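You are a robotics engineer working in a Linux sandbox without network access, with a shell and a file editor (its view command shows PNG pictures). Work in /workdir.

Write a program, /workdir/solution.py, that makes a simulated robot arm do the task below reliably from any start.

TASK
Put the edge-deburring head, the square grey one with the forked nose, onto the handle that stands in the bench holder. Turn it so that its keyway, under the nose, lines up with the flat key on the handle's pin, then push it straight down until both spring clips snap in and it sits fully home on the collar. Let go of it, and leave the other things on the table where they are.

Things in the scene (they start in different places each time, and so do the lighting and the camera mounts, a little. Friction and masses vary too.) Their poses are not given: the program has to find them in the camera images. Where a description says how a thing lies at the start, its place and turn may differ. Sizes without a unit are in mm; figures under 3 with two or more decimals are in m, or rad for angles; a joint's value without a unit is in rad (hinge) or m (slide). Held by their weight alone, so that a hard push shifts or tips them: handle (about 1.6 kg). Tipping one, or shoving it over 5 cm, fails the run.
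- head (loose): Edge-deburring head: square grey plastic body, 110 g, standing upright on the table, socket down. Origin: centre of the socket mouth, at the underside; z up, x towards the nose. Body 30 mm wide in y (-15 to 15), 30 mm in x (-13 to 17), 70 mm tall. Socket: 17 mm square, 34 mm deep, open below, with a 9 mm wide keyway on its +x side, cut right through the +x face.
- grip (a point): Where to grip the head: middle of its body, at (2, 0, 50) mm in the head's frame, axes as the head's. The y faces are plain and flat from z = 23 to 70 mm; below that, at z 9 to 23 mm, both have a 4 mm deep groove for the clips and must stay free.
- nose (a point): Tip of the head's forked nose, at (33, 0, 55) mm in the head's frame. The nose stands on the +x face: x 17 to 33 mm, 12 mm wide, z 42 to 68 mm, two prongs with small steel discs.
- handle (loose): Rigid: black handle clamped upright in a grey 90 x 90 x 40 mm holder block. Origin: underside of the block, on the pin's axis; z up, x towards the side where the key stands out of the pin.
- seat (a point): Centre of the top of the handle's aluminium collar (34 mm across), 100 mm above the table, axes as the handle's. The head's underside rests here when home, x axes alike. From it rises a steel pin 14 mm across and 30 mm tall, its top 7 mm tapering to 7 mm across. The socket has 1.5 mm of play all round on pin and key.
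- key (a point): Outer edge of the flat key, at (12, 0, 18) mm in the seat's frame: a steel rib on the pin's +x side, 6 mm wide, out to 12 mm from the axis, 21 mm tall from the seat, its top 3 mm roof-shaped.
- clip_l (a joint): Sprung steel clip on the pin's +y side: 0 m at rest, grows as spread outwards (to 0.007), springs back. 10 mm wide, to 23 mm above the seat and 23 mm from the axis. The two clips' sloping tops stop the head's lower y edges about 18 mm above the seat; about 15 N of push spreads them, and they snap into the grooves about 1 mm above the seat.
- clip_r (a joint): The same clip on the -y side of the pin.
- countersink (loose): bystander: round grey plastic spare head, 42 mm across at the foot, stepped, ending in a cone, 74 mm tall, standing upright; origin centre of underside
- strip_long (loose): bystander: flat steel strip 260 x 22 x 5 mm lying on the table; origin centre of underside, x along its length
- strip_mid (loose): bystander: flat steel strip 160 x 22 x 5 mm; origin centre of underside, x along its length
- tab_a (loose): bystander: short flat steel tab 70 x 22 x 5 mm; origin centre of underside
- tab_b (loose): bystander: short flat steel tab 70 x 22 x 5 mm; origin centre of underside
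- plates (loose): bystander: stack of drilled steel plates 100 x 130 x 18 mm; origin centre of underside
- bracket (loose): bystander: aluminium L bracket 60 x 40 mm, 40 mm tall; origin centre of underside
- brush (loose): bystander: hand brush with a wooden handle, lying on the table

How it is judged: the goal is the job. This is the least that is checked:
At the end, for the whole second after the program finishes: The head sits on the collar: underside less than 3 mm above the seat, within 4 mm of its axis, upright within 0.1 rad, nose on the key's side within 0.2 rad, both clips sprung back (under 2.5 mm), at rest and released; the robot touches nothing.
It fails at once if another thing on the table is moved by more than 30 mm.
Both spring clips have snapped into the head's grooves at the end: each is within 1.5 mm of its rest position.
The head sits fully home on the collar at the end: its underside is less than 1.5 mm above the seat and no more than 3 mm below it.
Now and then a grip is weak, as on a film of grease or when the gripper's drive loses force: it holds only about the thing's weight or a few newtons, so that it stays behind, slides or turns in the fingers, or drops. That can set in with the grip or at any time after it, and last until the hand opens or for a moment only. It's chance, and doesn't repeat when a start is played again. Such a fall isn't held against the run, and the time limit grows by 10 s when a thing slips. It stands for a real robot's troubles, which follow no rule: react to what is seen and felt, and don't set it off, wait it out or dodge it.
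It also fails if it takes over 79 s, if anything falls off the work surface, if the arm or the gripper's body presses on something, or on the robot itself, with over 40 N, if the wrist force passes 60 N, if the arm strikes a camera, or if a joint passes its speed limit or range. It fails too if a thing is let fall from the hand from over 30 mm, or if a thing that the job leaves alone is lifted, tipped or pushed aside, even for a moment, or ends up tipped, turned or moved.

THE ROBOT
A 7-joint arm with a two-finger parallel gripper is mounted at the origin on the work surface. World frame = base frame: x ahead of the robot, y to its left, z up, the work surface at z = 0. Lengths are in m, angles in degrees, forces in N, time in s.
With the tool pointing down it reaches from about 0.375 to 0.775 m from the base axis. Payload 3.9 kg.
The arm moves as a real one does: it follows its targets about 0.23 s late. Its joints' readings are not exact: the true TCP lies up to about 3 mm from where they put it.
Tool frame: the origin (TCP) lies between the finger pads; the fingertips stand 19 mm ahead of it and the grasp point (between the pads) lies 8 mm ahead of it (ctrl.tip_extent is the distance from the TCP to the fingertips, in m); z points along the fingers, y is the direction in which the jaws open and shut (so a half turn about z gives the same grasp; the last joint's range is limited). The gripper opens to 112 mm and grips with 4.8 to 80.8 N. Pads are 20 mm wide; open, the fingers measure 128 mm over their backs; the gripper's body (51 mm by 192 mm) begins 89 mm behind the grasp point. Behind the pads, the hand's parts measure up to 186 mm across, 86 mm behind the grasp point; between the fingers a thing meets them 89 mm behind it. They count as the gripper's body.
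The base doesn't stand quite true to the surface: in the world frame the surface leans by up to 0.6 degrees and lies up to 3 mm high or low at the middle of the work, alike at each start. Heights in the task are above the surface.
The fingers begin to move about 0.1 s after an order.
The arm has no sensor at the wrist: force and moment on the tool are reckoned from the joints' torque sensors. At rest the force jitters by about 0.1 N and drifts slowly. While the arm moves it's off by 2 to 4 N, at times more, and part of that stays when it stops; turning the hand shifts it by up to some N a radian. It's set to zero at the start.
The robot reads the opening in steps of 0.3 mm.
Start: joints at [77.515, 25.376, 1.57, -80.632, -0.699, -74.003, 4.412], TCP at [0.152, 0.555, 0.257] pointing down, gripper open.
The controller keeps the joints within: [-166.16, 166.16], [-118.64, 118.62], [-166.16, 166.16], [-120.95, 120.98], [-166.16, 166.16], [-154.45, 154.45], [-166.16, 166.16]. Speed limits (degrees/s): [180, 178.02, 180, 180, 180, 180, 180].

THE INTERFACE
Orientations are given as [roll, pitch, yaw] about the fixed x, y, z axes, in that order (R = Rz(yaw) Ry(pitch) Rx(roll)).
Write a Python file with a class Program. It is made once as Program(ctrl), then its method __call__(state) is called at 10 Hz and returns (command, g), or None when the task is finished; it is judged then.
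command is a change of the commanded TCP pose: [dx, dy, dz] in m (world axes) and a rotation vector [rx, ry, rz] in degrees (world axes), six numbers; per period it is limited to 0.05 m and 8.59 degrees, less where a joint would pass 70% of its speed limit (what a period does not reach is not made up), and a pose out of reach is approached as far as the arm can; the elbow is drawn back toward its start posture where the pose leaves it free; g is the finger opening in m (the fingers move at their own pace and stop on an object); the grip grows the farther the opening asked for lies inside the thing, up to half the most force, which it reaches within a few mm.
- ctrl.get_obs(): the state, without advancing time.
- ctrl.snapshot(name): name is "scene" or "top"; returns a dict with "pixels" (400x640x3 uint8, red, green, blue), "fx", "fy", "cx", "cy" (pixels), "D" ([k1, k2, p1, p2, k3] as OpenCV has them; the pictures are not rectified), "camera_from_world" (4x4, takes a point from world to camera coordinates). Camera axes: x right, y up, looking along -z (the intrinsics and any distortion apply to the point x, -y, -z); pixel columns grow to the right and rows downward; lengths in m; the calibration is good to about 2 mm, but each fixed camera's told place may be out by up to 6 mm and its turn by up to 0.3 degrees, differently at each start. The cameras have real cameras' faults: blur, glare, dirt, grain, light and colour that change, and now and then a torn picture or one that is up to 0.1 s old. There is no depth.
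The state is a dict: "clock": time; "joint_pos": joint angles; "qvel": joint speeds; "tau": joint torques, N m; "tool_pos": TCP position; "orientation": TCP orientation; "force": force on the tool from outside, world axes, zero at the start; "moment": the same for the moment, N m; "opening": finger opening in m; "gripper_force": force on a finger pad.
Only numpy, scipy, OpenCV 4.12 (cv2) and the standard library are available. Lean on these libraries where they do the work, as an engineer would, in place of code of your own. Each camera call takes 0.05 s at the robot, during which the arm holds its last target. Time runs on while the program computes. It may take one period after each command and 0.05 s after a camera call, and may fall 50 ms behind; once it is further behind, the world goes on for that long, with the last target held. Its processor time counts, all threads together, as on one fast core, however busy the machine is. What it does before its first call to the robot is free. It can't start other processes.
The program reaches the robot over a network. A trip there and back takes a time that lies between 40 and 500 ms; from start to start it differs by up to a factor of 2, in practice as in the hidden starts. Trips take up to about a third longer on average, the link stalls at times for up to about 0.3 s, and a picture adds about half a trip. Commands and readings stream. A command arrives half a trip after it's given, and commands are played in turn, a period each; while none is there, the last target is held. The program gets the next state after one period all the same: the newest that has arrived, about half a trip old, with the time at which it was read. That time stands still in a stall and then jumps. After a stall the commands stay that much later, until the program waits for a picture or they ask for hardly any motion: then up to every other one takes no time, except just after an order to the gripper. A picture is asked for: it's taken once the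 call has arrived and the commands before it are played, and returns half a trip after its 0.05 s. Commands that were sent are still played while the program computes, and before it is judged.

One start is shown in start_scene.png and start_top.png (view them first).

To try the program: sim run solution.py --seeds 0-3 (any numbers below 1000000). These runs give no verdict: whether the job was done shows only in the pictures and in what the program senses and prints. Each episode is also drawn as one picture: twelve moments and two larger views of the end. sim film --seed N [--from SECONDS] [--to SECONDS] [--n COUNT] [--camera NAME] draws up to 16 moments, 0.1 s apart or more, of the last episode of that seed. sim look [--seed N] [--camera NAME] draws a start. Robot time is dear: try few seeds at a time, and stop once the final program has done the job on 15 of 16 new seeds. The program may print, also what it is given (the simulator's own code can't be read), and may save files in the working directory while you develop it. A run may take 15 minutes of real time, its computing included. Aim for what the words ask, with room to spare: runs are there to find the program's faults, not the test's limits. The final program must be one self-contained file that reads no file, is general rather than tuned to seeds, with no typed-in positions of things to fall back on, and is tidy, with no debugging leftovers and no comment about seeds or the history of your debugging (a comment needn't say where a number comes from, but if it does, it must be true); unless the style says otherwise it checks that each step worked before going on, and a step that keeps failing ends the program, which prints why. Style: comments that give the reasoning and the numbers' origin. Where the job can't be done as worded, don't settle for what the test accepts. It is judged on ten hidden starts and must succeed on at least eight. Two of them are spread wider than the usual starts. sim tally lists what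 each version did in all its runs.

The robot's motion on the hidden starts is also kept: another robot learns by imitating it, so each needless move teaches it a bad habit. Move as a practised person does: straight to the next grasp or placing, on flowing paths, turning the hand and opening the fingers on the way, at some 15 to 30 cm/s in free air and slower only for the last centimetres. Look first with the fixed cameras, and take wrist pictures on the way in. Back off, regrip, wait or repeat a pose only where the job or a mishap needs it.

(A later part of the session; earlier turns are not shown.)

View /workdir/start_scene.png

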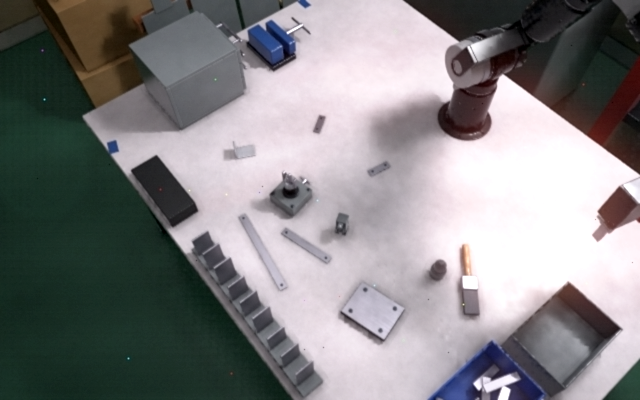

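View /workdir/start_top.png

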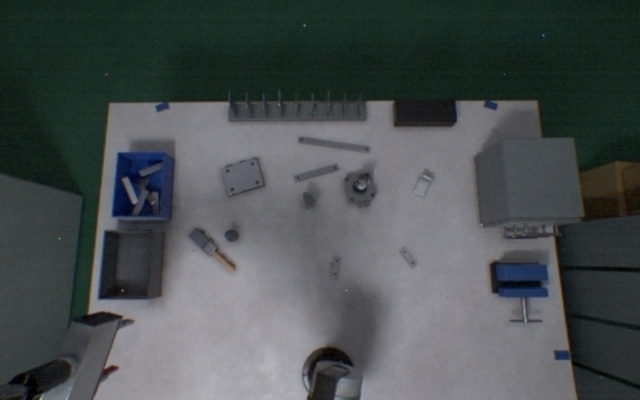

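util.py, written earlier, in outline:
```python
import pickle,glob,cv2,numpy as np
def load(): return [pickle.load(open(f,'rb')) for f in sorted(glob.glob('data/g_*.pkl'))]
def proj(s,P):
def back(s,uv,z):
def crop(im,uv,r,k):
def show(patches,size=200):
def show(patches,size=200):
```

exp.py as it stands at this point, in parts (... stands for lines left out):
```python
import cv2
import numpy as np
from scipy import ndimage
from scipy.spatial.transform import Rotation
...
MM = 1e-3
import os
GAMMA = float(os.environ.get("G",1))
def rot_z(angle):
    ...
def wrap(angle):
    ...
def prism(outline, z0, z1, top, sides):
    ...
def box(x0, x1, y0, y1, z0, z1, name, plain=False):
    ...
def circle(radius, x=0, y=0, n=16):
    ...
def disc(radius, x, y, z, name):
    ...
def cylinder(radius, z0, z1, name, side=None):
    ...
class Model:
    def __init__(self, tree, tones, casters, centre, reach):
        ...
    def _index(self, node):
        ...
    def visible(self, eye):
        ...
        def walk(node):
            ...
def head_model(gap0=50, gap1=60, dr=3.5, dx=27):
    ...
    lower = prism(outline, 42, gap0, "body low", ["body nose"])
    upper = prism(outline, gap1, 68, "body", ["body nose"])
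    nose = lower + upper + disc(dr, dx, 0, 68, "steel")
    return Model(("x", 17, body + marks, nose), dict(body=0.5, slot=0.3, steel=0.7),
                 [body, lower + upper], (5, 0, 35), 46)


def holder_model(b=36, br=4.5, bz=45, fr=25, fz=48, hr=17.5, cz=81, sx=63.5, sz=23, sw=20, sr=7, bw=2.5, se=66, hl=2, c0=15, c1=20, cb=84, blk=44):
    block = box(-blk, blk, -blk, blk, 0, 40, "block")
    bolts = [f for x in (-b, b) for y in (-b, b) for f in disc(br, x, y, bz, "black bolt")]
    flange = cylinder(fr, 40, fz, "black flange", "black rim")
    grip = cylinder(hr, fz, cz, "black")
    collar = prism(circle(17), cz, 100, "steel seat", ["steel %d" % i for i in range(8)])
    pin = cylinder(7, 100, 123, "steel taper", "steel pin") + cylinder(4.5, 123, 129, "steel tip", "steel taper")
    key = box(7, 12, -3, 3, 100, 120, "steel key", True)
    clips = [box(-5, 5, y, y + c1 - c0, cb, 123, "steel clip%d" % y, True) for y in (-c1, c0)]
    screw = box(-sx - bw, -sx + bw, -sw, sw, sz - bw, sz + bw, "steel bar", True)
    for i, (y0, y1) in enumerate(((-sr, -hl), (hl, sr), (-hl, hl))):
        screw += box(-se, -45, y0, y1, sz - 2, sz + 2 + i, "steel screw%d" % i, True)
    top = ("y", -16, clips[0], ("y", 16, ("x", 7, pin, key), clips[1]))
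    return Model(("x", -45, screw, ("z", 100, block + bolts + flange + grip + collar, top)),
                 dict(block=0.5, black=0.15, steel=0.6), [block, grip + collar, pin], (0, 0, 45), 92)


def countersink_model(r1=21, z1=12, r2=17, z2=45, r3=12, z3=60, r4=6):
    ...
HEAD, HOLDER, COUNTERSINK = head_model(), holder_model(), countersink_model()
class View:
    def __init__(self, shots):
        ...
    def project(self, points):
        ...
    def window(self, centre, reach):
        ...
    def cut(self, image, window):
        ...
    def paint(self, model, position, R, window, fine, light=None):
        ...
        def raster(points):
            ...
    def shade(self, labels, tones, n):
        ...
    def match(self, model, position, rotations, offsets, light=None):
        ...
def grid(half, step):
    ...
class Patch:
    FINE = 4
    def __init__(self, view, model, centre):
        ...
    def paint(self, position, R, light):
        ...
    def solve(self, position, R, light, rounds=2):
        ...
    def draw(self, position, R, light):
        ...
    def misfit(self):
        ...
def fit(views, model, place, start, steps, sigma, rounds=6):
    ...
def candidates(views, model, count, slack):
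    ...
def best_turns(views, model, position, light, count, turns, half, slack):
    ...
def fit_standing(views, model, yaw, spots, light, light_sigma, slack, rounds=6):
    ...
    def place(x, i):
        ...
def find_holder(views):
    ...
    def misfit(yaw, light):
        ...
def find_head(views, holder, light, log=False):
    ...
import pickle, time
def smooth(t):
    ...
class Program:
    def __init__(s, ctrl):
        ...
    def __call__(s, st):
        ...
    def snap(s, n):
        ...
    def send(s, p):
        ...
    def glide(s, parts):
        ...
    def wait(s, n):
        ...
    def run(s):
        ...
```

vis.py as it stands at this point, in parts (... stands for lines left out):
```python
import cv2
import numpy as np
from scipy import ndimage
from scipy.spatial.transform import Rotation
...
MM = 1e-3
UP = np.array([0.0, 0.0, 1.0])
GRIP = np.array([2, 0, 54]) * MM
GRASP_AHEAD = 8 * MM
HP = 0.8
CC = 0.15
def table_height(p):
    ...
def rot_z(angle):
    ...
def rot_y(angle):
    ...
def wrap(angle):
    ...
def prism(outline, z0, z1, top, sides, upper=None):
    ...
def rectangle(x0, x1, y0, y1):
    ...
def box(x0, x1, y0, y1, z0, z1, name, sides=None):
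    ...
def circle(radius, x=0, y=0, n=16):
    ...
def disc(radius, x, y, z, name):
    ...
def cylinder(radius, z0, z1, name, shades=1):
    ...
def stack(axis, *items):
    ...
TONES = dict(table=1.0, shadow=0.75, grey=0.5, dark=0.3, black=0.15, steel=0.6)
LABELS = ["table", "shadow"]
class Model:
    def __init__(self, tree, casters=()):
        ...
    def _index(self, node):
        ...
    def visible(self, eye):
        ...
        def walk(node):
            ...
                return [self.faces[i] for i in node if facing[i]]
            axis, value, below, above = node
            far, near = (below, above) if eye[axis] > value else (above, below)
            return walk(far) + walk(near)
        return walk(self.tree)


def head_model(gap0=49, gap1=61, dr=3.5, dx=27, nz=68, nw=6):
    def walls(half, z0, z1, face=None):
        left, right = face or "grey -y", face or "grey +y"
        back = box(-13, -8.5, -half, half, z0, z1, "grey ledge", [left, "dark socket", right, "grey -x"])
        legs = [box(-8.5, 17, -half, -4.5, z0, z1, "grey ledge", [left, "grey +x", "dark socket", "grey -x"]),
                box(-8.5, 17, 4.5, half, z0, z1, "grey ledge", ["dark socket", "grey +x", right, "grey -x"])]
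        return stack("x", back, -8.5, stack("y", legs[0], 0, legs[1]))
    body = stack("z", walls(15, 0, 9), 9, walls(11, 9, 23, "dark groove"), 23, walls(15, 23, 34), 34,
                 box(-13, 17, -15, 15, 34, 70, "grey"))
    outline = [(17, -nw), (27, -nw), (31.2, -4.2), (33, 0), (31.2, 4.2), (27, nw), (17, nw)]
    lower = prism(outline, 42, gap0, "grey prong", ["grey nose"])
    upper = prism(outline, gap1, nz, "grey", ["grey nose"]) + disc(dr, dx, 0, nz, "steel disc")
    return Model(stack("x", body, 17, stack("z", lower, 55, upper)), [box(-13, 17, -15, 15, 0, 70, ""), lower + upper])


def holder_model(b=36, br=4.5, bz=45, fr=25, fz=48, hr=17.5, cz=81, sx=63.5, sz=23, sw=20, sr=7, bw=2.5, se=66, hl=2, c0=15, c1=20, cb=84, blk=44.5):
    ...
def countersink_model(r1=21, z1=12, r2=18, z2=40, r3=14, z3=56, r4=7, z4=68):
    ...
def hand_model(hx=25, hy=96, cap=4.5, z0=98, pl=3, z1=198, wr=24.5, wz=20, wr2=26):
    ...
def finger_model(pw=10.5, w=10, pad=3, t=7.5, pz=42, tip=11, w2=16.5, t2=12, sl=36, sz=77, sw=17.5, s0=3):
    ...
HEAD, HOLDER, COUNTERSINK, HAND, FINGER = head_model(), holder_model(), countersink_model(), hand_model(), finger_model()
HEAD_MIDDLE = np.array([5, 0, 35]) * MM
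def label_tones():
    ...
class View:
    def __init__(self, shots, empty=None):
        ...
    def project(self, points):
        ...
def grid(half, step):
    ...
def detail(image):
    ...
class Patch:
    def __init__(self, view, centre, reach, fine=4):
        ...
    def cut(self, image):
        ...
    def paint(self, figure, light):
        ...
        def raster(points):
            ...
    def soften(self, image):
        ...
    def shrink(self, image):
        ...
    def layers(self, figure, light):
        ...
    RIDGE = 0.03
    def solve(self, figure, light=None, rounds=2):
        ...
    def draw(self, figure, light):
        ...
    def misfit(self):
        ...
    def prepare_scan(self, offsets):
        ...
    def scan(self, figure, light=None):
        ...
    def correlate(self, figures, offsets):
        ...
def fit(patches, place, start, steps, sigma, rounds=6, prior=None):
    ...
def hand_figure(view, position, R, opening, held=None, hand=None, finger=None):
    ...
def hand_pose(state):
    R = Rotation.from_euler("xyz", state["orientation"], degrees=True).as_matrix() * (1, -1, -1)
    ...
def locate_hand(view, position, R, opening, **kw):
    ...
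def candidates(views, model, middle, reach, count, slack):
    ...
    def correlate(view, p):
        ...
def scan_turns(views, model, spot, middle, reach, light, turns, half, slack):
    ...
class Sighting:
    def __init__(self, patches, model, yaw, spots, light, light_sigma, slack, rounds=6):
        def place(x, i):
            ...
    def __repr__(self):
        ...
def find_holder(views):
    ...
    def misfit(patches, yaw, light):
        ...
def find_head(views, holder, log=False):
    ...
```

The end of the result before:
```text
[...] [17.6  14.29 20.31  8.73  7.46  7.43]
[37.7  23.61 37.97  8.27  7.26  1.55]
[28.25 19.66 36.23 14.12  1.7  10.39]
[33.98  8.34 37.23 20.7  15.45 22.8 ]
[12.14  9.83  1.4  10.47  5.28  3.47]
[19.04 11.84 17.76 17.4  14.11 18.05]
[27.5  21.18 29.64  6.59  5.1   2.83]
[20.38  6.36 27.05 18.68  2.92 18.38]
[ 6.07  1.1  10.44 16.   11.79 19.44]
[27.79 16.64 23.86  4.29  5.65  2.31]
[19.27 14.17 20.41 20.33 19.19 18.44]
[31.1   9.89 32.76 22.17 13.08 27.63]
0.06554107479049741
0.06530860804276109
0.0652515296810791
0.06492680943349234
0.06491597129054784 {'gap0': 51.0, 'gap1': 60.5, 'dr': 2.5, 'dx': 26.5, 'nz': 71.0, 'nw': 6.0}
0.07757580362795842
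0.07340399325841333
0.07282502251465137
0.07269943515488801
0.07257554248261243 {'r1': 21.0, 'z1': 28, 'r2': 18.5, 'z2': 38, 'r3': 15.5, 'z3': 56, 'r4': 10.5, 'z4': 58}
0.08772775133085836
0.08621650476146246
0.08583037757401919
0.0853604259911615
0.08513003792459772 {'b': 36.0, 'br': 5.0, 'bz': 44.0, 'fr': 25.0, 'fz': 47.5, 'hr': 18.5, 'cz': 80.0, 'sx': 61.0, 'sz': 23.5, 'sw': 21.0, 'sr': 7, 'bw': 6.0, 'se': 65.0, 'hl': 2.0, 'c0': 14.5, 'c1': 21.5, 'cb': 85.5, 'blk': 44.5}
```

```bash
cd /workdir; sed -i 's/sx=63.5, sz=23, sw=20, sr=7, bw=2.5, se=66/sx=62, sz=23, sw=21, sr=7, bw=4, se=66/; s/^def countersink_model.*/def countersink_model(r1=21, z1=28, r2=18.5, z2=38, r3=15.5, z3=56, r4=8, z4=62):/; s/gap0=49, gap1=61, dr=3.5, dx=27/gap0=51, gap1=60, dr=3, dx=26.5/' vis.py
cat > ctl.py <<'E'


def locate_held(view, position, R, opening, grip):
    """position: apparent grasp point. Returns head origin in the hand's frame, pitch"""
    def place(x, i):
        turn = rot_y(x[3])
        return hand_figure(view, position, R, opening, (HEAD, position + R @ (x[:3] - turn @ grip), R @ turn)), None
    patch = Patch(view, position - 0.025 * UP, 0.06)
    starts = [np.array([a, 0, -s, 0]) for a in (-0.003, 0, 0.003) for s in (0,)] + [np.array([0, 0, -s, 0]) for s in np.arange(0.008, 0.027, 0.004)]
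    def cost(x):
        patch.trust[:] = 1
        return patch.solve(*place(x, 0), 1)
    start = min(starts, key=cost)
    steps = [MM, MM, MM, 0.03]
    firm, m0 = fit([patch], place, start * (1, 1, 0, 0), steps, [0.003, 0.001, 0.0002, 0.002], 6, np.zeros(4))
    loose, m1 = fit([patch], place, start, steps, [0.002, 0.001, 0.02, 0.15], 8, np.zeros(4))
    return firm, m0, loose, m1, patch, place


def relocate_holder(view, holder):
    bare = copy.copy(view)
    bare.backdrop = np.ones_like(view.backdrop)
    patch = Patch(bare, holder.position + 0.045 * UP, 0.1)
    x, m = fit([patch], lambda x, i: ([(HOLDER, np.r_[x, 0], rot_z(holder.yaw))], holder.light), holder.position[:2], [MM, MM], 0.02)
    return np.r_[x, 0], m


def head_height(view, holder, hand, R, opening):
    patch = Patch(view, holder.position + 0.145 * UP, 0.06)
    heights = np.arange(-4, 35, 2) * MM
    def cost(h):
        patch.trust[:] = 1
        return patch.solve(hand_figure(view, hand, R, opening, (HEAD, holder.position + (SEAT + h) * UP, rot_z(holder.yaw))))
    costs = [cost(h) for h in heights]
    return heights[np.argmin(costs)], min(costs), np.array(costs)


import copy
SEAT = 0.100
TIP = 0.030
OPEN, SHUT = 0.064, 0.018


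class Failed(Exception):
    pass


class Lost(Exception):
    pass


def ease(t):
    t = np.clip(t, 0, 1)
    return t * t * (3 - 2 * t)


def tool_pose(pose):
    R = rot_z(pose[3]) @ rot_y(pose[4])
    return pose[:3] + table_height(pose) * UP + GRASP_AHEAD * R[:, 2], R


def travel_time(move):
    return max(0.5 + np.linalg.norm(move[:2]) / 0.25, 1.5 * np.linalg.norm(move[3:]) / np.radians(80))


FLAT, VERTICAL = np.array([1, 1, 0, 1, 1]), np.array([0, 0, 1, 0, 0])


class Program:
    def __init__(self, ctrl):
        self.ctrl = ctrl
        self.steps = self.job()
        self.tag = ''

    def __call__(self, state):
        self.state = state
        try:
            return next(self.steps, None)
        except Failed as why:
            print("Gave up:", why)
            return None

    def note(self, *a):
        pass

    def send(self, pose):
        (p0, R0), (p1, R1) = tool_pose(self.pose), tool_pose(pose)
        self.pose = np.array(pose, float)
        return np.r_[p1 - p0, Rotation.from_matrix(R1 @ R0.T).as_rotvec(degrees=True)], self.opening

    def hold(self, periods):
        for _ in range(periods):
            yield self.send(self.pose)

    def glide(self, *strokes, carrying=False):
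        origin = self.pose
        end = max(start + length for _, start, length in strokes)
        for t in np.arange(1, np.ceil(end * 10 - 1e-6) + 1) / 10:
            if carrying: self.check_grip()
            yield self.send(origin + sum(move * ease((t - start) / length) for move, start, length in strokes))

    def check_grip(self):
        if self.state["opening"] < 0.025:
            raise Lost("the head left the fingers")

    def snap(self, name):
        shot = self.ctrl.snapshot(name)
        self.state = self.ctrl.get_obs()
        return shot

    def look(self):
        yield from self.hold(5)
        for _ in range(3):
            shot = self.snap("scene")
            position, R = hand_pose(self.state)
            if np.linalg.norm(position - self.pose[:3]) < 0.003:
                break
            self.note('retake', (position - self.pose[:3]) * 1e3)
            yield from self.hold(2)
        return View([shot], self.views[0]), position, R

    def job(self):
        position, R = hand_pose(self.state)
        self.pose = np.r_[position, np.radians(self.state["orientation"][2]), 0]
        self.opening = self.state["opening"]
        self.views = [View([self.snap(n)]) for n in ("scene", "top")]
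        holder = self.holder = find_holder(self.views)
        head, _ = find_head(self.views, holder)
        self.note('holder', holder, holder.q); self.note('head', head, head.spare.misfit)
        try:
            yield from self.pick(head)
            yield from self.carry()
            yield from self.insert()
        except Lost as why:
            self.note('LOST', why)
            yield from self.hold(10)
            self.snap('scene'); self.snap('top')

    def choose_yaws(self, head):
        options = []
        for flip in (0, np.pi):
            bearings = [np.arctan2(s.position[1], s.position[0]) for s in (head, self.holder)]
            twists = [wrap(s.yaw + flip - b) for s, b in zip((head, self.holder), bearings)]
            a, b = np.add(bearings, twists)
            options.append((abs(a - self.pose[3]) + abs(b - a) + 100 * max(0, np.abs(twists).max() - 2.7), a, b, flip))
        return min(options)[1:]

    def pick(self, head):
        self.tag = 'pick'
        yaw, self.place_yaw, self.flip = self.choose_yaws(head)
        grip = rot_z(head.yaw) @ GRIP
        move = np.r_[head.position + grip + 0.042 * UP, yaw, 0] - self.pose
        T = travel_time(move)
        self.opening = OPEN
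        yield from self.glide((move * FLAT, 0, T), (move * VERTICAL, max(T - 1.1, 0.3), 1.3))
        view, position, R = yield from self.look()
        self.bias, m, _ = locate_hand(view, position, R, self.state["opening"])
        self.note('B', self.bias * 1e3, m)
        move = np.r_[head.spots[0] - self.bias + grip, yaw, 0] - self.pose
        yield from self.glide((move * FLAT, 0, 0.4), (move * VERTICAL, 0, 0.7))
        yield from self.hold(2)
        self.opening = SHUT
        self.tag = 'close'
        for _ in range(25):
            yield from self.hold(1)
            self.check_grip()
            if self.state["opening"] < 0.032 and self.state["gripper_force"] > 3:
                break
        else:
            raise Lost("no grip")
        position, R = hand_pose(self.state)
        self.grip = np.array([GRIP[0], 0, position[2]])
        self.note('grip', (position - self.pose[:3]) * 1e3, self.state['force'], self.state['opening'])

    def carry(self):
        self.tag = 'carry'
        holder = self.holder
        goal = holder.position - self.bias + rot_z(holder.yaw) @ self.grip + (SEAT + TIP + 0.035) * UP
        move = np.r_[goal, self.place_yaw, 0] - self.pose
        yield from self.glide((move * FLAT, 0.45, max(travel_time(move), 1.2)), (move * VERTICAL, 0, 1.1), carrying=True)
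        view, position, R = yield from self.look()
        self.check_grip()
        R = R @ rot_z(self.flip)
        self.bias, m, _ = locate_hand(view, position, R, self.state["opening"])
        firm, m0, loose, m1, _, _ = locate_held(view, position + self.bias, R, self.state["opening"], self.grip)
        again, mh = relocate_holder(view, holder)
        self.note('C', self.bias * 1e3, round(m, 3), 'firm', firm * (1e3, 1e3, 1e3, 57), round(m0, 4), 'loose', loose * (1e3, 1e3, 1e3, 57), round(m1, 4), 'holder', (again - holder.position) * 1e3, round(mh, 3))
        x = loose if m1 < 0.85 * m0 else firm
        self.socket = R @ (x[:3] - rot_y(x[3]) @ self.grip)
        self.pin = (again + holder.position) / 2 - self.bias + SEAT * UP

    def insert(self):
        self.tag = 'insert'
        home = self.pin - self.socket
        self.home = home
        move = np.r_[home + (TIP + 0.001) * UP, self.pose[3:]] - self.pose
        yield from self.glide((move * FLAT, 0, 0.5), (move * VERTICAL, 0, 0.9), carrying=True)
        zero = self.state["force"]
        result = 'timeout'
        for _ in range(150):
            self.check_grip()
            height = hand_pose(self.state)[0][2] - home[2]
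            if height > TIP + 0.002:
                zero = 0.5 * zero + 0.5 * self.state["force"]
            force = self.state["force"] - zero
            if force[2] > 26 and height < 0.003:
                result = 'home'
                break
            if force[2] > (12 if height > TIP - 0.003 else 34):
                result = 'blocked'
                break
            if height < -0.005:
                result = 'slid'
                break
            pose = self.pose.copy()
            side = np.linalg.norm(force[:2])
            if side > 2.5:
                pose[:2] += force[:2] / side * min((side - 2.5) * 0.03 * MM, 0.3 * MM)
            lead = np.interp(height, [0.001, 0.005, TIP - 0.005, TIP - 0.002], [0.003, 0.005, 0.005, 0.0035])
            pose[2] = np.clip(home[2] + height - lead, pose[2] - 0.001, pose[2])
            yield self.send(pose)
        position, R = hand_pose(self.state)
        self.note(result, rot_z(-self.holder.yaw) @ (position - home) * 1e3, force)
        self.tag = 'release'
        yield self.send(np.r_[position, self.pose[3:]])
        if height < 0.024:
            self.opening = 0.05
            yield from self.hold(3)
        yield from self.glide((0.06 * VERTICAL, 0, 0.8))
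        view, position, R = yield from self.look()
        self.note('final', head_height(view, self.holder, position + self.bias, R, self.state["opening"])[:2])
E
cat > dev_tail.py <<'E'


import pickle as _pk, time as _tm
np.set_printoptions(suppress=True, precision=2, linewidth=200)
_Base = Program
class _Ctrl:
    def __init__(s, c, shots): s.c, s.shots, s.tip_extent = c, shots, c.tip_extent
    def get_obs(s): return s.c.get_obs()
    def snapshot(s, n):
        p = s.c.snapshot(n); s.shots.append((n, p, s.c.get_obs())); return p
class Program(_Base):
    def __init__(s, ctrl):
        s._shots, s._log, s._notes = [], [], []
        super().__init__(_Ctrl(ctrl, s._shots))
    def note(s, *a):
        print('%.1f' % s.state['clock'], *a)
    def __call__(s, st):
        r = super().__call__(st)
        s._log.append((st, s.pose.copy(), getattr(s, 'tag', ''), s.opening))
        if r is None:
            name = 'data/r_%d.pkl' % (_tm.time() * 1000)
            weak = [round(l[0]['clock'], 1) for l in s._log if 0.028 < l[0]['opening'] < .0305 and l[3] < .02 and l[0]['gripper_force'] < 30]
            print(name, 'weak', weak[:1], weak[-1:], len(weak))
            _pk.dump((s._log, s._shots, {k: getattr(s, k, None) for k in ('home', 'grip', 'flip', 'bias')}), open(name, 'wb'))
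        return r
E
cat vis.py ctl.py dev_tail.py > exp.py; sim run exp.py --seeds 0-3
```

```text
seed 0: ran (26.97 s, 2.06 s of it while the program computed)
  peaks (forces smoothed over 0.04 s; joint_speed as a share of its limit): {'wrist_N': 12.33, 'joint_speed': 0.49}
  printed:
    1.1 holder [ 483.96 -200.9 ] yaw 9.1 d [-12.48  -0.46] l [ 0.32 -0.83] m 0.0912 1.1415890018591313
    1.1 head [589.36 198.91] yaw -80.6 d [-0.91  0.84] l [ 0.41 -0.64] m 0.0608 0.09390951711333817
    7.4 B [-4.86 -3.39  0.  ] 0.1101567337176328
    9.3 grip [-0.79 -0.23 -2.45] [ -1.48 -12.2    3.34] 0.029899999999999996
    13.1 C [-5.85 -1.7   0.  ] 0.1 firm [ 0.94  0.59 -0.01  0.02] 0.0566 loose [ 0.88 -0.18 -1.66  1.99] 0.0555 holder [0.05 0.2  0.  ] 0.122
    23.1 slid [-0.03 -0.34 -5.28] [-2.96 -0.92  3.08]
    25.5 final (np.float64(-0.002), np.float64(0.067520745762997))
    data/r_1799223510829.pkl weak [9.5] [20.1] 99
seed 1: ran (23.87 s, 2.16 s of it while the program computed)
  peaks (forces smoothed over 0.04 s; joint_speed as a share of its limit): {'wrist_N': 14.3, 'joint_speed': 0.2}
  printed:
    0.8 holder [483.2  -35.33] yaw 43.7 d [10.32 -3.6 ] l [ 0.59 -0.12] m 0.0910 1.0600986381431374
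    0.8 head [580.75 283.73] yaw 81.9 d [-0.59 -1.03] l [ 0.67 -0.16] m 0.0935 0.13095466801939892
    6.5 B [-2.12  2.32  0.  ] 0.07837248694578526
    8.3 grip [0.22 0.36 0.76] [0.67 0.39 4.1 ] 0.029899999999999996
    11.6 C [-1.65  3.87  0.  ] 0.075 firm [ 0.62  1.98 -0.03  0.05] 0.0484 loose [ 0.32  1.74 -0.76  4.73] 0.0424 holder [ 0.31 -0.26  0.  ] 0.094
    20.2 slid [ 0.28  0.13 -5.24] [-0.52 -0.72  1.44]
    22.4 final (np.float64(0.0), np.float64(0.062239937080974195))
    data/r_1799223499358.pkl weak [13.8] [17.4] 37
seed 2: ran (22.08 s, 2.17 s of it while the program computed)
  peaks (forces smoothed over 0.04 s; joint_speed as a share of its limit): {'wrist_N': 36.13, 'joint_speed': 0.23}
  printed:
    0.7 holder [505.62 -67.39] yaw 11.8 d [-5.8  10.16] l [-0.24 -0.86] m 0.0858 1.1820062007474772
    0.7 head [468.07 372.95] yaw 91.6 d [-0.5  -3.46] l [-0.23 -0.58] m 0.0698 0.11291106552041635
    5.8 B [0.77 1.36 0.  ] 0.08935058282389753
    7.5 grip [0.22 0.35 0.86] [-0.58  0.47  1.46] 0.029899999999999996
    11.2 C [2.2  3.33 0.  ] 0.084 firm [-0.04  0.94 -0.05  0.03] 0.0437 loose [-1.61 -0.63 -5.2   2.6 ] 0.0408 holder [ 0.07 -0.02  0.  ] 0.098
    18.5 home [ 0.44  0.47 -0.22] [-4.99  4.43 26.88]
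    20.7 final (np.float64(-0.002), np.float64(0.05409415131164872))
    data/r_1799223491529.pkl weak [] [] 0
seed 3: ran (26.5 s, 3.25 s of it while the program computed)
  peaks (forces smoothed over 0.04 s; joint_speed as a share of its limit): {'wrist_N': 33.52, 'joint_speed': 0.41}
  printed:
    1.0 holder [ 562.08 -264.23] yaw 30.7 d [3.03 4.84] l [-0.61 -0.85] m 0.0708 1.149090931256343
    1.0 head [526.44 326.07] yaw 142.4 d [-1.66  0.12] l [-0.62 -0.47] m 0.0659 0.10885175518242779
    7.6 B [ 0.28 -3.19  0.  ] 0.07569048526077786
    9.5 grip [0.1  0.24 0.76] [-2.12  0.24  0.11] 0.029899999999999996
    14.0 C [ 1.08 -3.38  0.  ] 0.084 firm [ 0.58  0.78 -0.07 -0.  ] 0.0567 loose [-1.16 -0.04 -3.31  0.03] 0.0558 holder [ 0.04 -0.02  0.  ] 0.075
    22.7 home [ 0.5   0.23 -0.03] [-4.6   5.   27.08]
    25.0 final (np.float64(0.0), np.float64(0.0623132176431991))
    data/r_1799223496137.pkl weak [] [] 0
seed 0 drawn, picture: /workdir/pics/film_22_0.png
seed 1 drawn, picture: /workdir/pics/film_22_1.png
seed 2 drawn, picture: /workdir/pics/film_22_2.png
seed 3 drawn, picture: /workdir/pics/film_22_3.png
4 run
```

```bash
cd /workdir; cat > t13.py <<'E'
from util import *
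from vis import *
import sys
for f in sys.argv[1:]:
    log,shots,info=pickle.load(open(f,'rb'));print(f)
    L=[l for l in log if l[2] in('insert','release')];z=L[8][0]['force']
    for st,c,tag,g in L[8::2]:
        p,R=hand_pose(st);print('%.1f %s'%(st['clock'],tag[:3]),(c[:3]-info['home'])*1e3,(p-info['home'])*1e3,st['force']-z,round(st['gripper_force'],1),round(st['opening']*1e3,1))
E
python3 t13.py data/r_1799223491529.pkl data/r_1799223499358.pkl data/r_1799223510829.pkl
```

View /workdir/pics/film_22_2.png

```text
data/r_1799223491529.pkl
12.2 ins [ 0.  0. 31.] [ 0.64  1.25 56.72] [0. 0. 0.] 40.3 29.9
12.4 ins [ 0.  0. 31.] [ 0.67  0.43 48.03] [ 0.02 -0.09  0.76] 40.3 29.9
12.6 ins [ 0.  0. 31.] [ 0.23  0.38 37.15] [-0.43 -0.25 -0.22] 40.3 29.9
12.8 ins [ 0.    0.   29.59] [ 0.13  0.3  32.65] [-0.72 -0.4   0.45] 40.3 29.9
13.0 ins [ 0.    0.   27.59] [ 0.03  0.29 30.93] [-1.19 -0.67  0.6 ] 40.3 29.9
13.2 ins [ 0.    0.   25.96] [-0.15  0.27 29.46] [-1.03 -0.88  0.76] 40.3 29.9
13.4 ins [ 0.    0.   24.11] [-0.26  0.28 27.74] [-0.9  -0.77  0.59] 40.3 29.9
13.6 ins [ 0.    0.   23.69] [ 0.05  0.29 27.46] [-1.31 -0.83  0.69] 40.3 29.9
13.8 ins [ 0.    0.   22.01] [ 0.13  0.29 26.32] [-0.48 -0.42  0.33] 40.3 29.9
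14.0 ins [ 0.    0.   20.01] [ 0.13  0.31 24.97] [-0.33 -0.58 -0.12] 40.3 29.9
14.2 ins [ 0.    0.   19.08] [ 0.18  0.3  24.08] [-0.07 -0.42  0.09] 40.3 29.9
14.4 ins [ 0.    0.   17.57] [ 0.2   0.29 22.57] [-0.17 -0.38  0.09] 40.3 29.9
14.6 ins [ 0.    0.   16.13] [ 0.21  0.31 21.13] [-0.15  0.07  0.22] 40.3 29.9
14.8 ins [ 0.    0.   14.93] [ 0.24  0.3  19.93] [-0.07  0.24  0.05] 40.3 29.9
15.0 ins [ 0.    0.   13.68] [ 0.28  0.28 18.68] [-0.12 -0.03  0.11] 40.3 29.9
15.2 ins [ 0.   0.  12.6] [ 0.41  0.02 17.6 ] [-0.74 -0.37  0.75] 40.3 29.9
15.4 ins [ 0.    0.   11.65] [ 0.55 -0.15 16.65] [-0.35 -0.71  2.84] 40.3 29.9
15.6 ins [ 0.   0.  10.6] [ 0.57  0.21 15.6 ] [-0.71 -0.11  4.61] 40.3 29.9
15.8 ins [0.   0.   9.69] [ 0.59  0.38 14.69] [-0.56  0.04  5.31] 40.3 29.9
16.0 ins [0.   0.   7.91] [ 0.49  0.34 12.85] [-0.55  0.45  6.9 ] 40.3 29.9
16.2 ins [0.   0.   7.39] [ 0.71 -0.03 12.39] [-1.89  0.7  16.96] 40.3 29.9
16.4 ins [0.  0.  6.2] [ 0.24  0.34 10.26] [-0.1   0.06  2.48] 40.3 29.9
16.6 ins [0.  0.  4.2] [-0.08  0.28  8.45] [-0.19  0.07  2.79] 40.3 29.9
16.8 ins [0.   0.   2.88] [-0.01  0.3   7.88] [-0.55 -0.21  2.39] 40.3 29.9
17.0 ins [0.   0.   1.71] [0.2  0.31 6.71] [-0.3  -0.49  2.31] 40.3 29.9
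17.2 ins [ 0.    0.   -0.16] [0.17 0.33 4.68] [-0.72 -0.44  1.85] 40.3 29.9
17.4 ins [ 0.    0.   -0.77] [0.14 0.32 3.46] [-0.79 -0.38  1.9 ] 40.3 29.9
17.6 ins [ 0.    0.   -1.46] [0.17 0.31 2.08] [-0.47 -0.5   1.41] 40.3 29.9
17.8 ins [ 0.    0.   -2.69] [-0.18  0.59  0.31] [-0.71  0.07 -0.11] 40.3 29.9
18.0 ins [ 0.   0.  -3.1] [ 0.08  0.57 -0.1 ] [-0.99  0.68  3.42] 40.3 29.9
18.2 ins [-0.02  0.02 -3.16] [ 0.23  0.54 -0.16] [-2.94  2.16 14.16] 40.3 29.9
18.4 ins [-0.14  0.14 -3.21] [ 0.31  0.55 -0.21] [-4.87  3.61 24.34] 40.3 29.9
18.6 rel [ 0.33  0.55 -0.22] [ 0.35  0.54 -0.23] [-6.29  4.22 29.99] 40.3 29.9
18.8 rel [ 0.33  0.55 -0.22] [ 0.4   0.55 -0.26] [-7.22  4.57 34.53] 40.3 29.9
19.0 rel [0.33 0.55 9.15] [ 0.66  0.58 -0.71] [-1.53  1.17 -0.46] 0.0 30.7
19.2 rel [ 0.33  0.55 29.78] [ 0.69  0.88 -1.05] [-1.32  0.86  1.  ] 0.0 48.9
19.4 rel [ 0.33  0.55 50.4 ] [ 0.76  0.7  -1.05] [-0.92  0.83  1.11] 0.0 49.9
19.6 rel [ 0.33  0.55 59.78] [-2.4   1.1  -0.06] [-1.88  1.09 -0.05] 0.0 49.9
19.8 rel [ 0.33  0.55 59.78] [-0.48  0.87 16.58] [ 0.21 -0.01  1.03] 0.0 49.9
20.0 rel [ 0.33  0.55 59.78] [ 0.53  0.85 38.23] [-0.15  0.69  0.39] 0.0 49.9
20.2 rel [ 0.33  0.55 59.78] [ 0.77  0.84 54.19] [-1.33 -0.24  0.52] 0.0 49.9
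data/r_1799223499358.pkl
12.6 ins [ 0.  0. 31.] [ 0.35  1.84 60.14] [0. 0. 0.] 40.4 29.9
12.8 ins [ 0.  0. 31.] [ 0.37  0.62 49.18] [-1.4   0.7  -0.34] 40.4 29.9
13.0 ins [ 0.  0. 31.] [ 0.14  0.36 38.32] [ 0.3   0.65 -1.5 ] 40.4 29.9
13.2 ins [ 0.  0. 30.] [ 0.09  0.33 33.01] [-0.33 -0.18 -1.35] 40.4 29.9
13.4 ins [ 0.    0.   28.23] [ 0.15  0.32 31.73] [ 0.06  0.08 -0.92] 40.4 29.9
13.6 ins [ 0.    0.   27.46] [ 0.05  0.29 30.96] [ 0.24  0.27 -0.67] 40.4 29.9
13.8 ins [ 0.    0.   26.46] [ 0.03  0.31 29.96] [ 0.13  0.63 -1.04] 23.7 29.9
14.0 ins [ 0.    0.   25.21] [ 0.04  0.3  28.71] [-0.02  0.8  -1.62] 23.6 29.9
14.2 ins [ 0.    0.   24.18] [ 0.06  0.3  27.78] [ 0.13  0.92 -1.29] 23.6 29.9
14.4 ins [ 0.    0.   22.73] [ 0.09  0.31 26.82] [-0.18  0.89 -1.51] 23.6 29.9
14.6 ins [ 0.    0.   21.26] [ 0.1   0.3  25.84] [-0.38  0.85 -1.61] 23.6 29.9
14.8 ins [ 0.    0.   19.98] [ 0.16  0.31 24.98] [-0.08  1.19 -1.61] 23.6 29.9
15.0 ins [ 0.  0. 19.] [ 0.22  0.32 24.  ] [-0.31  1.21 -1.55] 23.6 29.9
15.2 ins [ 0.    0.   17.99] [ 0.31  0.33 22.99] [-0.52  0.54 -1.34] 23.6 29.9
15.4 ins [ 0.    0.   17.11] [ 0.39  0.33 22.11] [-0.25  0.57 -1.67] 23.6 29.9
15.6 ins [ 0.    0.   15.75] [ 0.36  0.33 20.75] [-0.27  0.44 -2.04] 23.6 29.9
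15.8 ins [ 0.    0.   14.03] [ 0.18  0.31 19.03] [-0.69  0.62 -2.07] 23.6 29.9
16.0 ins [ 0.    0.   12.97] [ 0.09  0.36 17.97] [-1.54  0.81 -1.72] 23.6 29.9
16.2 ins [ 0.    0.   11.75] [ 0.    0.51 16.75] [-2.12  0.93  0.76] 23.6 29.9
16.4 ins [ 0.   0.  10.3] [ 0.33  0.41 15.3 ] [-1.97  1.11  1.77] 23.6 29.9
16.6 ins [0.   0.   8.93] [ 0.24  0.33 13.93] [-1.88  1.07  1.74] 23.6 29.9
16.8 ins [0.   0.   7.59] [ 0.2   0.29 12.59] [-2.08  0.96  2.28] 23.6 29.9
17.0 ins [0.   0.   6.18] [ 0.18  0.28 11.18] [-2.03  0.9   2.28] 23.6 29.9
17.2 ins [0.   0.   4.82] [0.17 0.28 9.82] [-2.03  1.09  2.6 ] 23.6 29.9
17.4 ins [0.   0.   3.47] [0.17 0.29 8.47] [-1.35  1.15  2.09] 23.6 29.9
17.6 ins [0.   0.   2.27] [0.3  0.18 7.27] [-1.6   0.99  3.29] 40.4 29.9
17.8 ins [0.   0.   0.85] [0.28 0.24 5.85] [-1.47  1.38  3.94] 40.4 29.9
17.9 ins [ 0.  0. -0.] [0.51 0.09 4.99] [-1.8   1.59 10.09] 40.4 29.9
18.2 ins [-0.    0.   -0.58] [0.54 0.01 3.85] [-1.14  1.41  1.12] 40.4 29.9
18.4 ins [-0.    0.   -1.81] [-0.09  0.13  1.39] [-0.81  0.28  1.1 ] 40.4 29.9
18.6 ins [-0.    0.   -2.27] [-0.    0.18  0.73] [-1.37 -0.03  0.73] 40.4 29.9
18.8 ins [-0.    0.   -2.85] [0.1  0.26 0.15] [-0.92 -0.07  0.85] 40.4 29.9
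19.0 ins [-0.   0.  -3.9] [ 0.16  0.36 -0.9 ] [-0.54 -0.45  0.77] 40.4 29.9
19.2 ins [-0.    0.   -4.52] [ 0.17  0.4  -1.52] [-0.81 -0.66  0.87] 40.4 29.9
19.4 ins [-0.    0.   -5.14] [ 0.18  0.44 -2.14] [-0.33 -0.42  0.67] 40.4 29.9
19.6 ins [-0.    0.   -6.08] [ 0.17  0.47 -3.08] [-0.26 -0.83  0.6 ] 40.4 29.9
19.8 ins [-0.    0.   -6.74] [ 0.22  0.35 -3.74] [-0.6  -0.64  0.22] 40.4 29.9
20.0 ins [-0.    0.   -7.41] [ 0.14  0.31 -4.41] [-0.52 -0.63  0.42] 40.4 29.9
20.2 rel [ 0.11  0.29 -5.24] [ 0.11  0.29 -5.24] [-0.71 -0.53  0.24] 40.4 29.9
20.4 rel [ 0.11  0.29 -5.24] [ 0.13  0.3  -5.96] [-1.12 -0.6  -0.2 ] 40.4 29.9
20.6 rel [ 0.11  0.29 -2.66] [ 0.    0.26 -6.91] [-0.44 -1.25 -1.79] 40.4 29.9
20.8 rel [ 0.11  0.29 13.75] [ 0.07  0.42 -6.92] [-0.27 -1.42  0.32] 0.0 35.6
20.9 rel [ 0.11  0.29 35.78] [-0.58  0.36 -6.92] [-0.29 -1.3  -0.13] 0.0 49.4
21.2 rel [ 0.11  0.29 52.19] [-1.5   0.65 -4.44] [ 0.66 -1.3  -1.27] 0.0 49.9
21.4 rel [ 0.11  0.29 54.76] [-0.29  0.59  9.77] [-0.36  0.13 -0.73] 0.0 49.9
21.6 rel [ 0.11  0.29 54.76] [ 0.48  0.84 31.73] [0.9  0.51 0.16] 0.0 49.9
21.8 rel [ 0.11  0.29 54.76] [ 0.6   0.51 48.33] [0.26 0.51 0.04] 0.0 49.9
data/r_1799223510829.pkl
14.0 ins [ 0.  0. 31.] [ 1.9   1.32 63.47] [0. 0. 0.] 17.0 29.9
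14.2 ins [ 0.  0. 31.] [ 1.44  0.46 54.51] [ 0.74 -0.55 -0.27] 17.0 29.9
14.4 ins [ 0.  0. 31.] [ 0.59  0.28 43.9 ] [ 0.66 -0.82 -0.69] 17.0 29.9
14.6 ins [ 0.  0. 31.] [ 0.24  0.33 35.72] [ 0.64 -1.05 -0.85] 17.0 29.9
14.8 ins [ 0.  0. 29.] [ 0.2   0.32 32.38] [ 0.87 -0.66 -1.45] 17.0 29.9
15.0 ins [ 0.    0.   28.34] [ 0.19  0.3  31.84] [ 1.16 -0.76 -1.29] 17.0 29.9
15.2 ins [ 0.    0.   28.06] [-0.05  0.38 31.56] [ 0.7  -0.83 -1.15] 17.0 29.9
15.4 ins [ 0.   0.  27.5] [ 0.16  0.31 31.  ] [ 0.82 -1.16 -1.24] 17.0 29.9
15.6 ins [ 0.    0.   26.17] [ 0.28  0.29 29.67] [ 0.85 -1.35 -1.5 ] 17.0 29.9
15.8 ins [ 0.    0.   25.49] [ 0.17  0.32 28.99] [ 1.48 -0.96 -1.46] 17.0 29.9
16.0 ins [ 0.    0.   25.09] [ 0.17  0.3  28.59] [ 1.23 -0.54 -1.52] 17.0 29.9
16.2 ins [ 0.    0.   24.24] [ 0.16  0.3  27.83] [ 1.13 -0.75 -1.42] 17.0 29.9
16.4 ins [ 0.   0.  22.5] [ 0.13  0.31 26.67] [ 0.64 -0.69 -1.03] 17.0 29.9
16.6 ins [ 0.   0.  21.7] [ 0.15  0.31 26.13] [ 1.14 -0.36 -1.24] 17.0 29.9
16.8 ins [ 0.    0.   20.79] [ 0.17  0.3  25.53] [ 0.86 -0.51 -1.73] 17.0 29.9
17.0 ins [ 0.    0.   19.38] [ 0.17  0.31 24.38] [ 1.31 -0.72 -1.21] 17.0 29.9
17.2 ins [ 0.    0.   18.01] [ 0.12  0.26 23.01] [ 1.07 -0.73 -0.94] 17.0 29.9
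17.4 ins [ 0.    0.   17.22] [ 0.14  0.21 22.22] [ 1.1  -1.33 -1.07] 17.0 29.9
17.6 ins [ 0.    0.   16.11] [ 0.17  0.21 21.11] [ 0.64 -1.92 -1.54] 17.0 29.9
17.8 ins [ 0.    0.   14.86] [ 0.26  0.01 19.86] [ 0.41 -2.18 -0.61] 17.0 29.9
18.0 ins [ 0.    0.   13.86] [ 0.35 -0.24 18.86] [ 0.78 -2.97  0.41] 17.0 29.9
18.2 ins [ 0.    0.   12.81] [ 0.31 -0.08 17.81] [ 1.38 -3.21  0.51] 17.0 29.9
18.4 ins [ 0.   -0.04 11.7 ] [ 0.27  0.02 16.7 ] [ 1.24 -4.18  0.95] 17.0 29.9
18.6 ins [ 0.02 -0.11 10.37] [ 0.26  0.09 15.37] [ 1.81 -4.41  1.71] 17.0 29.9
18.8 ins [ 0.03 -0.16  9.28] [ 0.21  0.2  14.28] [ 1.58 -4.21  1.3 ] 17.0 29.9
19.0 ins [ 0.05 -0.24  8.31] [ 0.17  0.21 13.31] [ 1.84 -4.56  1.34] 17.0 29.9
19.2 ins [ 0.07 -0.33  7.01] [ 0.17  0.2  12.01] [ 1.84 -4.56  1.38] 17.0 29.9
19.4 ins [ 0.09 -0.4   5.78] [ 0.18  0.19 10.78] [ 1.75 -4.31  1.08] 17.0 29.9
19.6 ins [ 0.11 -0.45  4.71] [0.18 0.16 9.71] [ 2.37 -3.81  1.31] 17.0 29.9
19.8 ins [ 0.12 -0.48  3.59] [0.21 0.11 8.59] [ 2.   -3.55  1.81] 17.0 29.9
20.0 ins [ 0.13 -0.51  2.4 ] [0.24 0.03 7.4 ] [ 1.94 -3.64  1.92] 17.0 29.9
20.2 ins [ 0.14 -0.51  1.17] [ 0.22 -0.07  6.17] [ 2.12 -3.23  2.25] 40.4 29.9
20.4 ins [ 0.14 -0.51  0.22] [ 0.21 -0.03  5.22] [ 1.61 -2.96  3.33] 40.4 29.9
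20.6 ins [ 0.14 -0.51 -0.43] [0.22 0.07 4.14] [ 1.68 -1.98  4.81] 40.4 29.9
20.8 ins [ 0.14 -0.51 -0.71] [ 0.31 -0.19  3.59] [ 0.54 -1.46 12.07] 40.4 29.9
21.0 ins [ 0.14 -0.51 -1.8 ] [0.04 0.08 1.39] [ 1.38 -2.6   0.61] 40.4 29.9
21.2 ins [ 0.14 -0.51 -2.52] [0.07 0.04 0.48] [ 0.79 -1.94  1.03] 40.4 29.9
21.4 ins [ 0.14 -0.51 -2.93] [ 0.05 -0.08  0.07] [ 0.52 -1.55  1.22] 40.4 29.9
21.6 ins [ 0.14 -0.51 -3.43] [ 0.08 -0.18 -0.43] [ 0.31 -1.35  1.  ] 40.4 29.9
21.8 ins [ 0.14 -0.51 -4.36] [ 0.07 -0.26 -1.36] [ 0.21 -1.23  1.02] 40.4 29.9
22.0 ins [ 0.14 -0.51 -4.99] [ 0.05 -0.17 -1.99] [-0.39 -1.28  1.41] 40.4 29.9
22.2 ins [ 0.14 -0.51 -5.39] [ 0.06 -0.21 -2.39] [-0.69 -1.29  1.45] 40.4 29.9
22.4 ins [ 0.14 -0.51 -6.1 ] [ 0.05 -0.26 -3.1 ] [-1.06 -1.23  1.47] 40.4 29.9
22.6 ins [ 0.14 -0.51 -6.87] [ 0.04 -0.3  -3.87] [-1.22 -1.21  1.57] 40.4 29.9
22.8 ins [ 0.13 -0.51 -7.44] [ 0.02 -0.25 -4.44] [-1.46 -1.55  1.41] 40.4 29.9
23.0 ins [ 0.12 -0.52 -7.95] [ 0.01 -0.31 -4.95] [-1.89 -1.44  1.77] 40.4 29.9
23.2 rel [ 0.02 -0.34 -5.28] [ 0.01 -0.39 -5.66] [-2.55 -1.9   1.71] 40.4 29.9
23.4 rel [ 0.02 -0.34 -5.28] [ 0.4  -0.05 -6.32] [-2.15 -1.76  1.74] 40.4 29.9
23.6 rel [ 0.02 -0.34  4.09] [ 0.37 -0.04 -6.88] [-1.97 -1.78  1.72] 40.4 29.9
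23.8 rel [ 0.02 -0.34 24.72] [ 0.63  0.58 -7.02] [ 0.8  -0.07 -0.32] 0.0 33.3
24.0 rel [ 0.02 -0.34 45.34] [ 0.8   0.94 -7.01] [ 1.21 -0.15 -0.4 ] 0.0 49.4
24.2 rel [ 0.02 -0.34 54.72] [-1.19  1.62 -6.11] [ 1.62 -0.51 -0.87] 0.0 49.9
24.4 rel [ 0.02 -0.34 54.72] [-0.12  1.45  6.72] [ 1.94 -1.29  0.2 ] 0.0 49.9
24.6 rel [ 0.02 -0.34 54.72] [ 0.51  0.73 28.96] [1.42 0.79 0.08] 0.0 49.9
24.8 rel [ 0.02 -0.34 54.72] [ 0.48  0.23 46.33] [-0.34  0.22 -0.  ] 0.0 49.9
```

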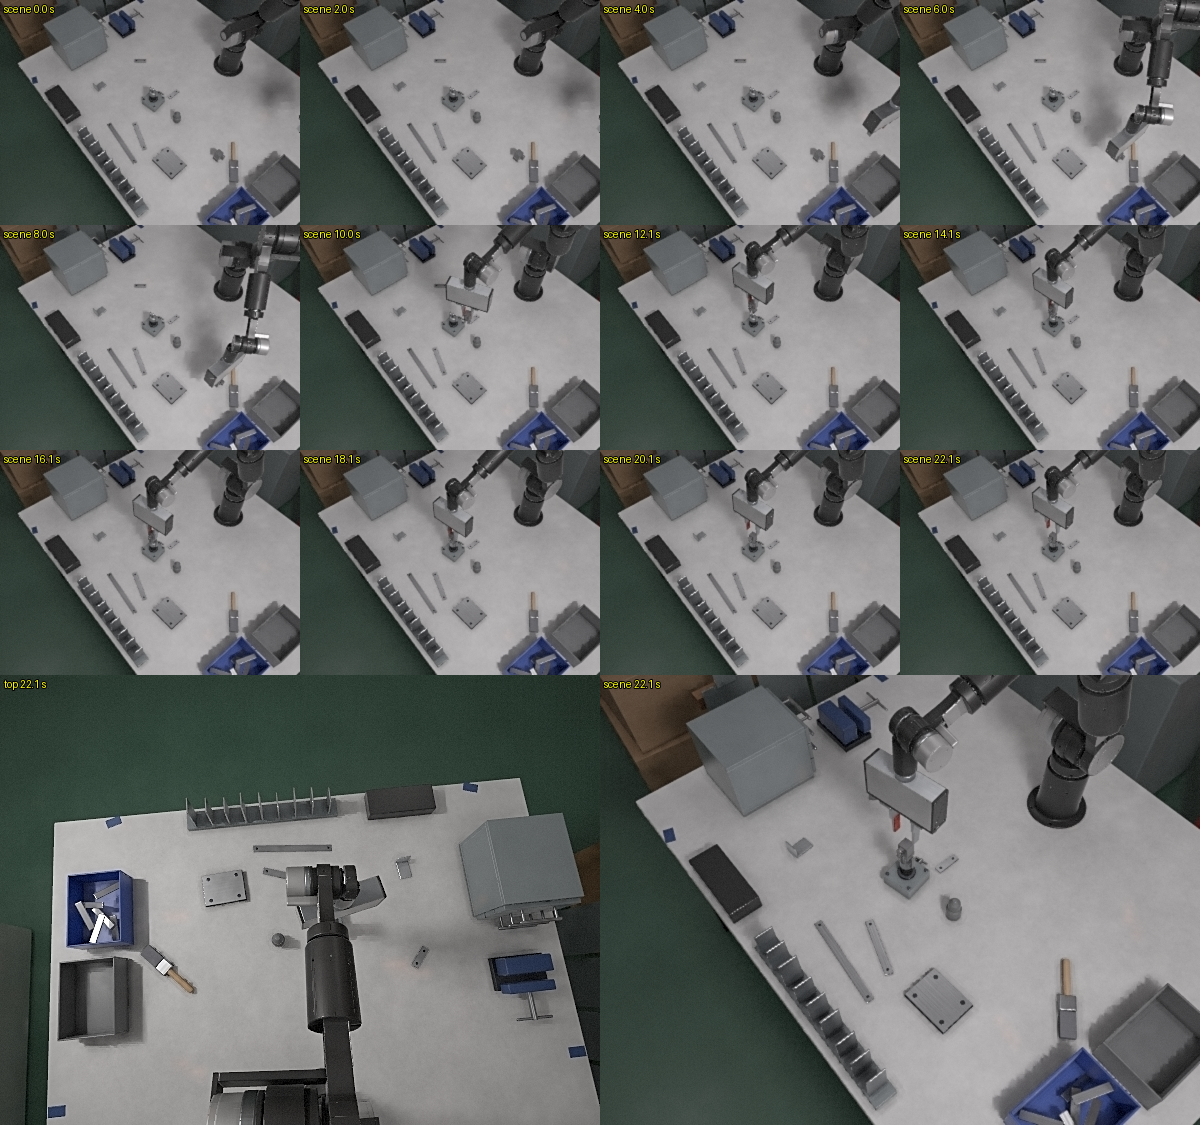

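```bash
cd /workdir; cat > t14.py <<'E'
from util import *
o=[]
for k,d in enumerate(load()):
  for n in d:
    g=[cv2.GaussianBlur(s['pixels'].mean(2).astype(np.float32),(0,0),1) for s in d[n]];g=[a/a.mean() for a in g];m=np.median(g,0)
    r=[]
    for a in g:
        sh=np.array([cv2.phaseCorrelate(m[i:i+50].astype(np.float32),a[i:i+50].copy(),cv2.createHanningWindow((640,50),cv2.CV_32F))[0] for i in range(100,350,50)])
        r.append((round(float(np.abs(sh).max()),2),round(float(np.abs(a-m).mean(1).max()),3)))
    print(k,n,r)
E
python3 t14.py
```

```text
0 scene [(0.05, 0.095), (0.06, 0.14), (0.06, 0.15), (0.06, 0.105)]
0 top [(0.03, 0.004), (0.02, 0.001), (0.02, 0.001), (0.02, 0.001)]
1 scene [(0.02, 0.007), (0.03, 0.07), (0.03, 0.007)]
1 top [(0.05, 0.054), (0.08, 0.058), (0.04, 0.036)]
2 scene [(0.02, 0.021), (0.03, 0.032), (0.02, 0.048)]
2 top [(0.06, 0.006), (0.02, 0.003), (0.04, 0.005)]
3 scene [(0.05, 0.186), (0.03, 0.037), (0.02, 0.045)]
3 top [(0.03, 0.028), (0.03, 0.025), (0.03, 0.117)]
4 scene [(0.04, 0.034), (0.04, 0.038), (0.03, 0.046)]
4 top [(0.02, 0.003), (0.03, 0.002), (0.02, 0.001)]
5 scene [(0.05, 0.009), (0.03, 0.01), (0.03, 0.012)]
5 top [(0.08, 0.065), (0.1, 0.034), (0.06, 0.057)]
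6 scene [(0.06, 0.035), (0.09, 0.045), (0.07, 0.049)]
6 top [(0.02, 0.001), (0.02, 0.001), (0.02, 0.003)]
7 scene [(0.07, 0.033), (0.08, 0.026), (0.09, 0.084)]
7 top [(0.03, 0.011), (0.03, 0.007), (0.02, 0.012)]
8 scene [(0.08, 0.025), (0.05, 0.001), (0.17, 0.085)]
8 top [(0.03, 0.032), (0.01, 0.007), (0.04, 0.033)]
9 scene [(0.08, 0.086), (0.03, 0.006), (0.03, 0.008)]
9 top [(0.06, 0.019), (0.08, 0.021), (0.05, 0.028)]
10 scene [(0.04, 0.006), (0.03, 0.004), (0.04, 0.005)]
10 top [(0.02, 0.004), (0.04, 0.004), (0.04, 0.006)]
11 scene [(0.04, 0.002), (0.05, 0.002), (0.03, 0.001)]
11 top [(0.05, 0.11), (0.17, 0.102), (0.1, 0.26)]
```

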